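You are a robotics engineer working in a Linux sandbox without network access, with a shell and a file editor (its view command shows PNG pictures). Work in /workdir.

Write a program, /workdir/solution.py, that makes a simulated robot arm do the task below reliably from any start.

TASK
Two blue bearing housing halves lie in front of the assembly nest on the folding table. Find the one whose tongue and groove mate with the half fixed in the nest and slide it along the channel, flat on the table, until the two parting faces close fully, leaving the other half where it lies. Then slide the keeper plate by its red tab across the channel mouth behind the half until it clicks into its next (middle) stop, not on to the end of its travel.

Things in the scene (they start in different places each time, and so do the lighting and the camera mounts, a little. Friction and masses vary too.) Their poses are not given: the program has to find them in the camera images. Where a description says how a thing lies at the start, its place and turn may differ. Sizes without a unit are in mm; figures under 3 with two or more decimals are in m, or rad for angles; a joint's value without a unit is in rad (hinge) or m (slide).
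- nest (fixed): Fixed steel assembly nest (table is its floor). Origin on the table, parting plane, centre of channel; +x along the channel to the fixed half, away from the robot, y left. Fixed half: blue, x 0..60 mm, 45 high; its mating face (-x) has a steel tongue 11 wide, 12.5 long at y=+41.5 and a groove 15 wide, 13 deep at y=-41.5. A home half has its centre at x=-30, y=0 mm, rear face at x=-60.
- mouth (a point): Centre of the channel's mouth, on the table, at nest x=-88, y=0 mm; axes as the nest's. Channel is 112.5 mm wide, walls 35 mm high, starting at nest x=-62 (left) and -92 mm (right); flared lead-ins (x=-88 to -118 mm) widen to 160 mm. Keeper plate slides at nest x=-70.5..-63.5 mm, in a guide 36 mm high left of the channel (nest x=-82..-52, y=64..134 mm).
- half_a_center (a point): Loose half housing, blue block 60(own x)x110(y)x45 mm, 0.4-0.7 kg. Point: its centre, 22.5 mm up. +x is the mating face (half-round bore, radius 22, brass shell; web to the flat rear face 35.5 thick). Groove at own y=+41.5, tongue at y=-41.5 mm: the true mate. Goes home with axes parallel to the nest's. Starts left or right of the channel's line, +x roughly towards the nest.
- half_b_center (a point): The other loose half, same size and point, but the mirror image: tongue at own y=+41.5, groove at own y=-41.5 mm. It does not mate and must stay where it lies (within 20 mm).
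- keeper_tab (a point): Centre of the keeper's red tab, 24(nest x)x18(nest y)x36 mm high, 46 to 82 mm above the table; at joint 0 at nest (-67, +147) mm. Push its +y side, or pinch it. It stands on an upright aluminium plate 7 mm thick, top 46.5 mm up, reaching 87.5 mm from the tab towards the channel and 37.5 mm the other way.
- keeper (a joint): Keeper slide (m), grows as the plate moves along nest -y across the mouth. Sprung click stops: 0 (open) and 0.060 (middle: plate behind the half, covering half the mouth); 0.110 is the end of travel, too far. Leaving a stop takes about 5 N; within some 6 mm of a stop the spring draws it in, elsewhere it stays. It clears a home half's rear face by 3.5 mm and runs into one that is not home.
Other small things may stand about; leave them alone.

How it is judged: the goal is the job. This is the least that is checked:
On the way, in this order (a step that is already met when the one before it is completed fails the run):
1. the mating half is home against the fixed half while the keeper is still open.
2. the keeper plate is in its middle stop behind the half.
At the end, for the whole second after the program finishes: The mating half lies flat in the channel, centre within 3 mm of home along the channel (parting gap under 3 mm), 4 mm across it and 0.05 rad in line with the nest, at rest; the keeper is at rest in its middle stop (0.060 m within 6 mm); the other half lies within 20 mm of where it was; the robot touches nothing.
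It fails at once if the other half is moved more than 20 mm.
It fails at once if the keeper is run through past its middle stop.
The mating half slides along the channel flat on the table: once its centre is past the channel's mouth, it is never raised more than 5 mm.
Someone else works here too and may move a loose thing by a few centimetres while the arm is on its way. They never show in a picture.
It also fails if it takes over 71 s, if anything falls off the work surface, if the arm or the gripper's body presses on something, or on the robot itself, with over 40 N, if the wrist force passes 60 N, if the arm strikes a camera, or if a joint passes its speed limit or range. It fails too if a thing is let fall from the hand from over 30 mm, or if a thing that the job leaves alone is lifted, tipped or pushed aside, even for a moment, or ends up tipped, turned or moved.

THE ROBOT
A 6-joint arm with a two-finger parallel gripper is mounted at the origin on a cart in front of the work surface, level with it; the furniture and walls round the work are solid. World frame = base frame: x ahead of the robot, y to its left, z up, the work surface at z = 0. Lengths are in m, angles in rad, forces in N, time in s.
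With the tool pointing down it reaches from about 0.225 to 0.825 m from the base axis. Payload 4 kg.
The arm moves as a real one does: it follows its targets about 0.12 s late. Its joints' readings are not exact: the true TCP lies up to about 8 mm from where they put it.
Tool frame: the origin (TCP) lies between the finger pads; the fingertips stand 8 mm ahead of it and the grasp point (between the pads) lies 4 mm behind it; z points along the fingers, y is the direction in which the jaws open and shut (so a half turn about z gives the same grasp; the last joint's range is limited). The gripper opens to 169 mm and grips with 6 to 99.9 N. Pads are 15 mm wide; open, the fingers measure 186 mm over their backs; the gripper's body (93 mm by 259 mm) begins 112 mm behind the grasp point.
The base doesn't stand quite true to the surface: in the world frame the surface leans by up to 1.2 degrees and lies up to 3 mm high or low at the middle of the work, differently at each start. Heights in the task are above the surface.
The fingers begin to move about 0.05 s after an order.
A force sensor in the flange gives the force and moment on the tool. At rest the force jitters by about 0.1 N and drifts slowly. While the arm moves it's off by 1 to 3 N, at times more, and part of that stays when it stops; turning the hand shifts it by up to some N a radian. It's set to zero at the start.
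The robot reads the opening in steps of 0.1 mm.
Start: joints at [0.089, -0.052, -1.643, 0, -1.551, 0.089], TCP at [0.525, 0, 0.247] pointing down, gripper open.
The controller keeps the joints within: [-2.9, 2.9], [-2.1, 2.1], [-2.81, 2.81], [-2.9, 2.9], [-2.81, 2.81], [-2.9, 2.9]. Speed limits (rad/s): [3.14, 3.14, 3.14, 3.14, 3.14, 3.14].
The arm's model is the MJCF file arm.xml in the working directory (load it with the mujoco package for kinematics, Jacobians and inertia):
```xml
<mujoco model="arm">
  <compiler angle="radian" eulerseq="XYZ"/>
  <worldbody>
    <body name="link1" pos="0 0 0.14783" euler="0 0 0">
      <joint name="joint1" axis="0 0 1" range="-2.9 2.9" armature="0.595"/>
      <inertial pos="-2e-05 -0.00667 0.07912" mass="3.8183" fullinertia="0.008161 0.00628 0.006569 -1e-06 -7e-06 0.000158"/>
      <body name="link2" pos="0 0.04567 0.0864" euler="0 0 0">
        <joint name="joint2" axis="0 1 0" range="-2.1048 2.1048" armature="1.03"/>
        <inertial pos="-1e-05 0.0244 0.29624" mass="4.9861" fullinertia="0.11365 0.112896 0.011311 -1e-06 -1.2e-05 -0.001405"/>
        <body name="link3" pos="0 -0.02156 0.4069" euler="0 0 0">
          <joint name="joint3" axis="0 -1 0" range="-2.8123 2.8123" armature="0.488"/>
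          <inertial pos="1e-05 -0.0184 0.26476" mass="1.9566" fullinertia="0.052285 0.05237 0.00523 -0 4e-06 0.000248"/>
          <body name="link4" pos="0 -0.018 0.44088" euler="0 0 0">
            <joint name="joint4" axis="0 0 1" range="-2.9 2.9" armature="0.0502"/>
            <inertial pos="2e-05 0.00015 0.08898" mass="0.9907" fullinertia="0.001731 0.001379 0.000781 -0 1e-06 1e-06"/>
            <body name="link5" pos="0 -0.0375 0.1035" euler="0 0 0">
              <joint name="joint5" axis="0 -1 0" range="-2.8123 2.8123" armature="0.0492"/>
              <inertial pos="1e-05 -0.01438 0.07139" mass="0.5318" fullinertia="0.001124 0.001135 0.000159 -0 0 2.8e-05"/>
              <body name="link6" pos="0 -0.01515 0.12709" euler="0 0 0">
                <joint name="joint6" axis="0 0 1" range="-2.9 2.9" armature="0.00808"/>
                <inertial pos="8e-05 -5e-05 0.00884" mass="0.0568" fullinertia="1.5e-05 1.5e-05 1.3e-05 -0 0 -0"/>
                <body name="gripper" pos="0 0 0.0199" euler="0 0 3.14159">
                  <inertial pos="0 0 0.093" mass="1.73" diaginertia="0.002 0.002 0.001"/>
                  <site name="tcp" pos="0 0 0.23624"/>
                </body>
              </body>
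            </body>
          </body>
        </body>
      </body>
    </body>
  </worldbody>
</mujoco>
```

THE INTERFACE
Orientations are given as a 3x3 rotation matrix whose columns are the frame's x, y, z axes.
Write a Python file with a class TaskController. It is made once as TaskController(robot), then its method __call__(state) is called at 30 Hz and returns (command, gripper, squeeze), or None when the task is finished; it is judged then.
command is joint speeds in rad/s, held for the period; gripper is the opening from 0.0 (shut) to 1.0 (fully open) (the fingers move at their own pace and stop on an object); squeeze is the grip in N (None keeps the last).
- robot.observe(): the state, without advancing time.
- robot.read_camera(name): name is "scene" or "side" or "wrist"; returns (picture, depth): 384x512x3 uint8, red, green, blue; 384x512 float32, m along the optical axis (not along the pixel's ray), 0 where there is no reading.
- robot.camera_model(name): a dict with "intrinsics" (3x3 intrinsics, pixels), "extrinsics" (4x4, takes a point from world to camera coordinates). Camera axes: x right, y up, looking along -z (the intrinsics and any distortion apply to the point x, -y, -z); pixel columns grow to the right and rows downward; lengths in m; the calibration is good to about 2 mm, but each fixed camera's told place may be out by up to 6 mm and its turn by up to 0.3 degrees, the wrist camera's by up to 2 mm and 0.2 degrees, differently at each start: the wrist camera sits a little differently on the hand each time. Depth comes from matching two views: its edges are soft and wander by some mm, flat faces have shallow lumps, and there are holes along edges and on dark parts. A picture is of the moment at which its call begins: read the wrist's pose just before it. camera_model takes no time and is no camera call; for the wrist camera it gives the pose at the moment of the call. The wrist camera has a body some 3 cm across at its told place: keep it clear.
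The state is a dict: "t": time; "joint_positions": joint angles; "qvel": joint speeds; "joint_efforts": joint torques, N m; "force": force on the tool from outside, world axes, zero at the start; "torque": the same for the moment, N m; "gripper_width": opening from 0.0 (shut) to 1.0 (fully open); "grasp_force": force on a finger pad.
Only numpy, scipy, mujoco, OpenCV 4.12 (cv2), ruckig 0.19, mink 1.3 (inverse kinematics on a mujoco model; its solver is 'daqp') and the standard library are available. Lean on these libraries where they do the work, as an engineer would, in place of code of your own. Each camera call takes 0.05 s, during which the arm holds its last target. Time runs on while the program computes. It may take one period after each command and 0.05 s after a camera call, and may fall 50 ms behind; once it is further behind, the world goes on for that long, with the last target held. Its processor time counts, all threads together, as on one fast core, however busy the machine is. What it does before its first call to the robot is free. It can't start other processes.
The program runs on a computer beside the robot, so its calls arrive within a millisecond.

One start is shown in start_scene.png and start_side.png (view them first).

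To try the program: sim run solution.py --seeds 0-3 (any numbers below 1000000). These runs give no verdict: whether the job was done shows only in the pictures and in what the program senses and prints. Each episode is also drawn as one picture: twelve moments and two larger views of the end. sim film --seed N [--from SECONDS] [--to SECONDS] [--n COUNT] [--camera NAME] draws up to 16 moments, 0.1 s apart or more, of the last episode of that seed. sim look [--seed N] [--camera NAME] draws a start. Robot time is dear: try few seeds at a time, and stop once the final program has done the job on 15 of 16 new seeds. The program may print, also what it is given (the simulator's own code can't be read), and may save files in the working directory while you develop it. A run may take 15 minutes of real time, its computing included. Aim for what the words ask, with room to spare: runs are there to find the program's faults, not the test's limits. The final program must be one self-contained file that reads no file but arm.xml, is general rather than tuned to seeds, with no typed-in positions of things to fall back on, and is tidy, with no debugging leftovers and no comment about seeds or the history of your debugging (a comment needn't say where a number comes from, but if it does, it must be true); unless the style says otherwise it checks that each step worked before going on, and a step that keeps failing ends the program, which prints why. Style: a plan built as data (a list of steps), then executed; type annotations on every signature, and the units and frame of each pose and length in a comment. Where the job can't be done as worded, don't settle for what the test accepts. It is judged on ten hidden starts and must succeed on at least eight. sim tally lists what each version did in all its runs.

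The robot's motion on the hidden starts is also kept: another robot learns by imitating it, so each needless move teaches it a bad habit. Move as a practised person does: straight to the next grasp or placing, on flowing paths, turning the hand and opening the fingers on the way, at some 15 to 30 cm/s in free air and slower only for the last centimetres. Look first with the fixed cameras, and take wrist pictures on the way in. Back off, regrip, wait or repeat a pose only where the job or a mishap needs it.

View /workdir/start_scene.png

View /workdir/start_side.png

```bash
cd /workdir; ls -la; sim --help; sim run --help; sim look --help; sim film --help; nproc; python -V
```

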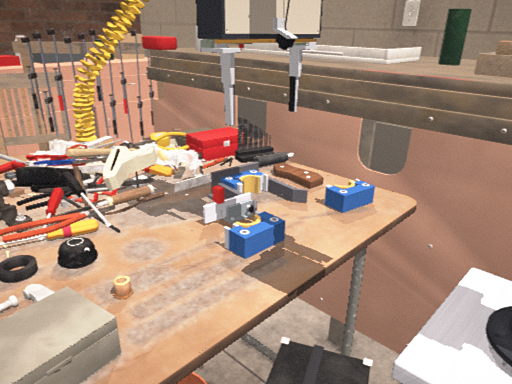

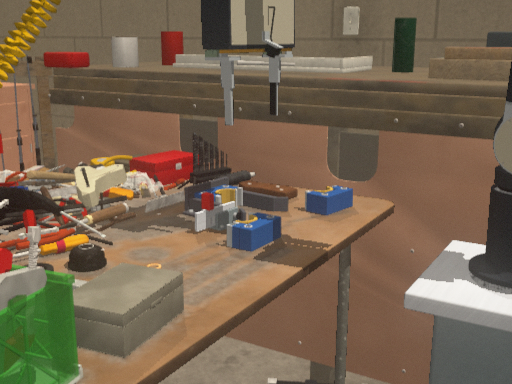

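```text
total 664
drwxr-xr-x  3 agent agent   4096 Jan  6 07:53 .
drwxr-xr-x 23 root  root    4096 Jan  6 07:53 ..
-rw-r--r--  1 agent agent   2086 Jan  1  1970 arm.xml
drwxr-xr-x  2 agent agent   4096 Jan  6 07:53 pics
-rw-r--r--  1 agent agent 351228 Jan  1  1970 start_scene.png
-rw-r--r--  1 agent agent 307614 Jan  1  1970 start_side.png
usage: sim [-h] {run,look,film,tally} ...

positional arguments:
  {run,look,film,tally}

options:
  -h, --help            show this help message and exit
usage: sim run [-h] [--seeds SEEDS] [--film] program

positional arguments:
  program

options:
  -h, --help     show this help message and exit
  --seeds SEEDS
  --film
usage: sim look [-h] [--seed SEED] [--camera CAMERA]

options:
  -h, --help       show this help message and exit
  --seed SEED
  --camera CAMERA
usage: sim film [-h] [--seed SEED] [--from START] [--to STOP] [--n N]
                [--camera CAMERA]

options:
  -h, --help       show this help message and exit
  --seed SEED
  --from START
  --to STOP
  --n N
  --camera CAMERA
4
Python 3.13.15
```

```bash
cd /workdir; mkdir -p dev data; cat > dev/grab.py <<'E'
import numpy as np, pickle, os, time
class TaskController:
    def __init__(s, robot):
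        s.r=robot
    def __call__(s, st):
        d={'st':st}
        for n in ('scene','side','wrist'):
            m=s.r.camera_model(n); im,dp=s.r.read_camera(n); d[n]=(im,dp,m)
        k=0
        while os.path.exists(f'/workdir/data/g{k}.pkl'): k+=1
        pickle.dump(d,open(f'/workdir/data/g{k}.pkl','wb'))
        print(k, st, [d[n][2] for n in ('scene','side','wrist')] if k==0 else '')
        return None
E
sim run dev/grab.py --seeds 0-5; ls data pics
```

```text
seed 0: ran (1.45 s)
  peaks (forces smoothed over 0.04 s; joint_speed as a share of its limit): {'wrist_N': 0.04, 'joint_speed': 0.0}
  printed:
    3 {'t': 0.0, 'joint_positions': array([ 0.09030127, -0.05002976, -1.64326225,  0.00346017, -1.54921195,
            0.08754828]), 'qvel': array([ 1.33113169e-03, -8.24853803e-04, -2.55371350e-03, -1.09547315e-03,
           -2.27052978e-03, -6.49531614e-05]), 'joint_efforts': array([-1.89232282e-01, -2.04646905e+01,  2.66636096e+01, -1.35300368e+00,
           -1.60108906e-02,  9.87252743e-03]), 'force': array([0., 0., 0.]), 'torque': array([-8.01815352e-05, -1.12817982e-03,  6.82447703e-04]), 'grasp_force': 0.0, 'gripper_width': 1.0002661462029807} 
seed 1: ran (1.45 s)
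  peaks (forces smoothed over 0.04 s; joint_speed as a share of its limit): {'wrist_N': 0.01, 'joint_speed': 0.0}
  printed:
    2 {'t': 0.0, 'joint_positions': array([ 0.08940117, -0.05002394, -1.64327364,  0.00350574, -1.5525938 ,
            0.08872877]), 'qvel': array([-0.00046273,  0.00056452, -0.00153685, -0.00010315,  0.0024783 ,
            0.0023337 ]), 'joint_efforts': array([ -0.03480116, -19.98626525,  26.74607194,  -1.33168376,
             0.0611105 ,   0.07622886]), 'force': array([0., 0., 0.]), 'torque': array([0.01307625, 0.00871699, 0.00492727]), 'grasp_force': 0.0, 'gripper_width': 1.0002661462029807} 
seed 2: ran (1.45 s)
  peaks (forces smoothed over 0.04 s; joint_speed as a share of its limit): {'wrist_N': 0.03, 'joint_speed': 0.0}
  printed:
    0 {'t': 0.0, 'joint_positions': array([ 0.09032446, -0.05252056, -1.64326586,  0.00344688, -1.54921614,
            0.0872782 ]), 'qvel': array([-0.00058218, -0.00123392,  0.00231203,  0.00089464,  0.00148996,
           -0.0019437 ]), 'joint_efforts': array([-3.03727327e-01, -2.47688605e+01,  2.66515620e+01, -1.35824199e+00,
           -2.16247298e-02, -7.34007075e-03]), 'force': array([0., 0., 0.]), 'torque': array([-0.00020074,  0.00189969,  0.00143255]), 'grasp_force': 0.0, 'gripper_width': 1.0002661462029807} [{'intrinsics': array([[400.91499521,   0.        , 254.92158351],
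           [  0.        , 400.91499521, 201.40928904],
           [  0.        ,   0.        ,   1.        ]]), 'extrinsics': array([[-0.75340573, -0.6574843 , -0.00970547,  0.38302854],
           [ 0.26458775, -0.31663512,  0.9108982 , -0.19735073],
           [-0.60197436,  0.68370797,  0.412517  , -0.54581544],
           [ 0.        ,  0.        ,  0.        ,  1.        ]])}, {'intrinsics': array([[627.63692937,   0.        , 254.36008546],
           [  0.        , 627.63692937, 200.89482756],
           [  0.        ,   0.        ,   1.        ]]), 'extrinsics': array([[-0.86359494, -0.50297339, -0.03495068,  0.47940674],
           [ 0.1089054 , -0.25377426,  0.96111302, -0.13188936],
           [-0.49228386,  0.82620602,  0.27393469, -1.0766776 ],
           [ 0.        ,  0.        ,  0.        ,  1.        ]])}, {'intrinsics': array([[426.2343907 ,   0.        , 254.57266048],
           [  0.        , 426.2343907 , 189.7597511 ],
           [  0.        ,   0.        ,   1.        ]]), 'extrinsics': array([[ 0.00204615, -0.99998662, -0.00475094,  0.01621186],
           [ 0.97521741,  0.00304652, -0.22122777, -0.48554456],
           [ 0.22123929, -0.00418053,  0.97521059, -0.5839309 ],
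           [ 0.        ,  0.        ,  0.        ,  1.        ]])}]
seed 3: ran (1.45 s)
  peaks (forces smoothed over 0.04 s; joint_speed as a share of its limit): {'wrist_N': 0.02, 'joint_speed': 0.0}
  printed:
    1 {'t': 0.0, 'joint_positions': array([ 0.08855113, -0.05252212, -1.64536729,  0.00353264, -1.54918021,
            0.08874576]), 'qvel': array([ 7.93866183e-05,  1.34665859e-03,  2.37814546e-04,  1.63853713e-03,
           -7.60693171e-04, -1.32820988e-03]), 'joint_efforts': array([  1.61530146, -25.29358521,  22.12772151,  -1.33727169,
            -0.08971682,   0.0917401 ]), 'force': array([0., 0., 0.]), 'torque': array([-0.0102942 ,  0.00161236,  0.00784753]), 'grasp_force': 0.0, 'gripper_width': 1.0002661462029807} 
seed 4: ran (1.45 s)
  peaks (forces smoothed over 0.04 s; joint_speed as a share of its limit): {'wrist_N': 0.01, 'joint_speed': 0.0}
  printed:
    5 {'t': 0.0, 'joint_positions': array([ 0.08874169, -0.05252129, -1.6432698 ,  0.00354562, -1.55258986,
            0.08874933]), 'qvel': array([ 0.00044611,  0.00071364, -0.00061982, -0.00161458, -0.00060897,
            0.00080736]), 'joint_efforts': array([ 1.68546725e+00, -2.41999684e+01,  2.67244627e+01, -1.32828839e+00,
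            8.47883305e-03,  8.54614229e-02]), 'force': array([0., 0., 0.]), 'torque': array([ 0.00182611, -0.00341544,  0.01598256]), 'grasp_force': 0.0, 'gripper_width': 1.0002661462029807} 
seed 5: ran (1.45 s)
  peaks (forces smoothed over 0.04 s; joint_speed as a share of its limit): {'wrist_N': 0.06, 'joint_speed': 0.0}
  printed:
    4 {'t': 0.0, 'joint_positions': array([ 0.09034699, -0.0500253 , -1.64532317,  0.00348391, -1.54920497,
            0.08704038]), 'qvel': array([ 0.00096944,  0.00349317, -0.00185179, -0.00242925,  0.00044898,
           -0.00019755]), 'joint_efforts': array([-4.22363542e-01, -2.05609897e+01,  2.21207653e+01, -1.37917533e+00,
           -4.35760002e-02,  9.99156249e-03]), 'force': array([0., 0., 0.]), 'torque': array([-0.01538147, -0.00540983, -0.00131225]), 'grasp_force': 0.0, 'gripper_width': 1.0002661462029807} 
6 run
data:
g0.pkl
g1.pkl
g2.pkl
g3.pkl
g4.pkl
g5.pkl

pics:
```

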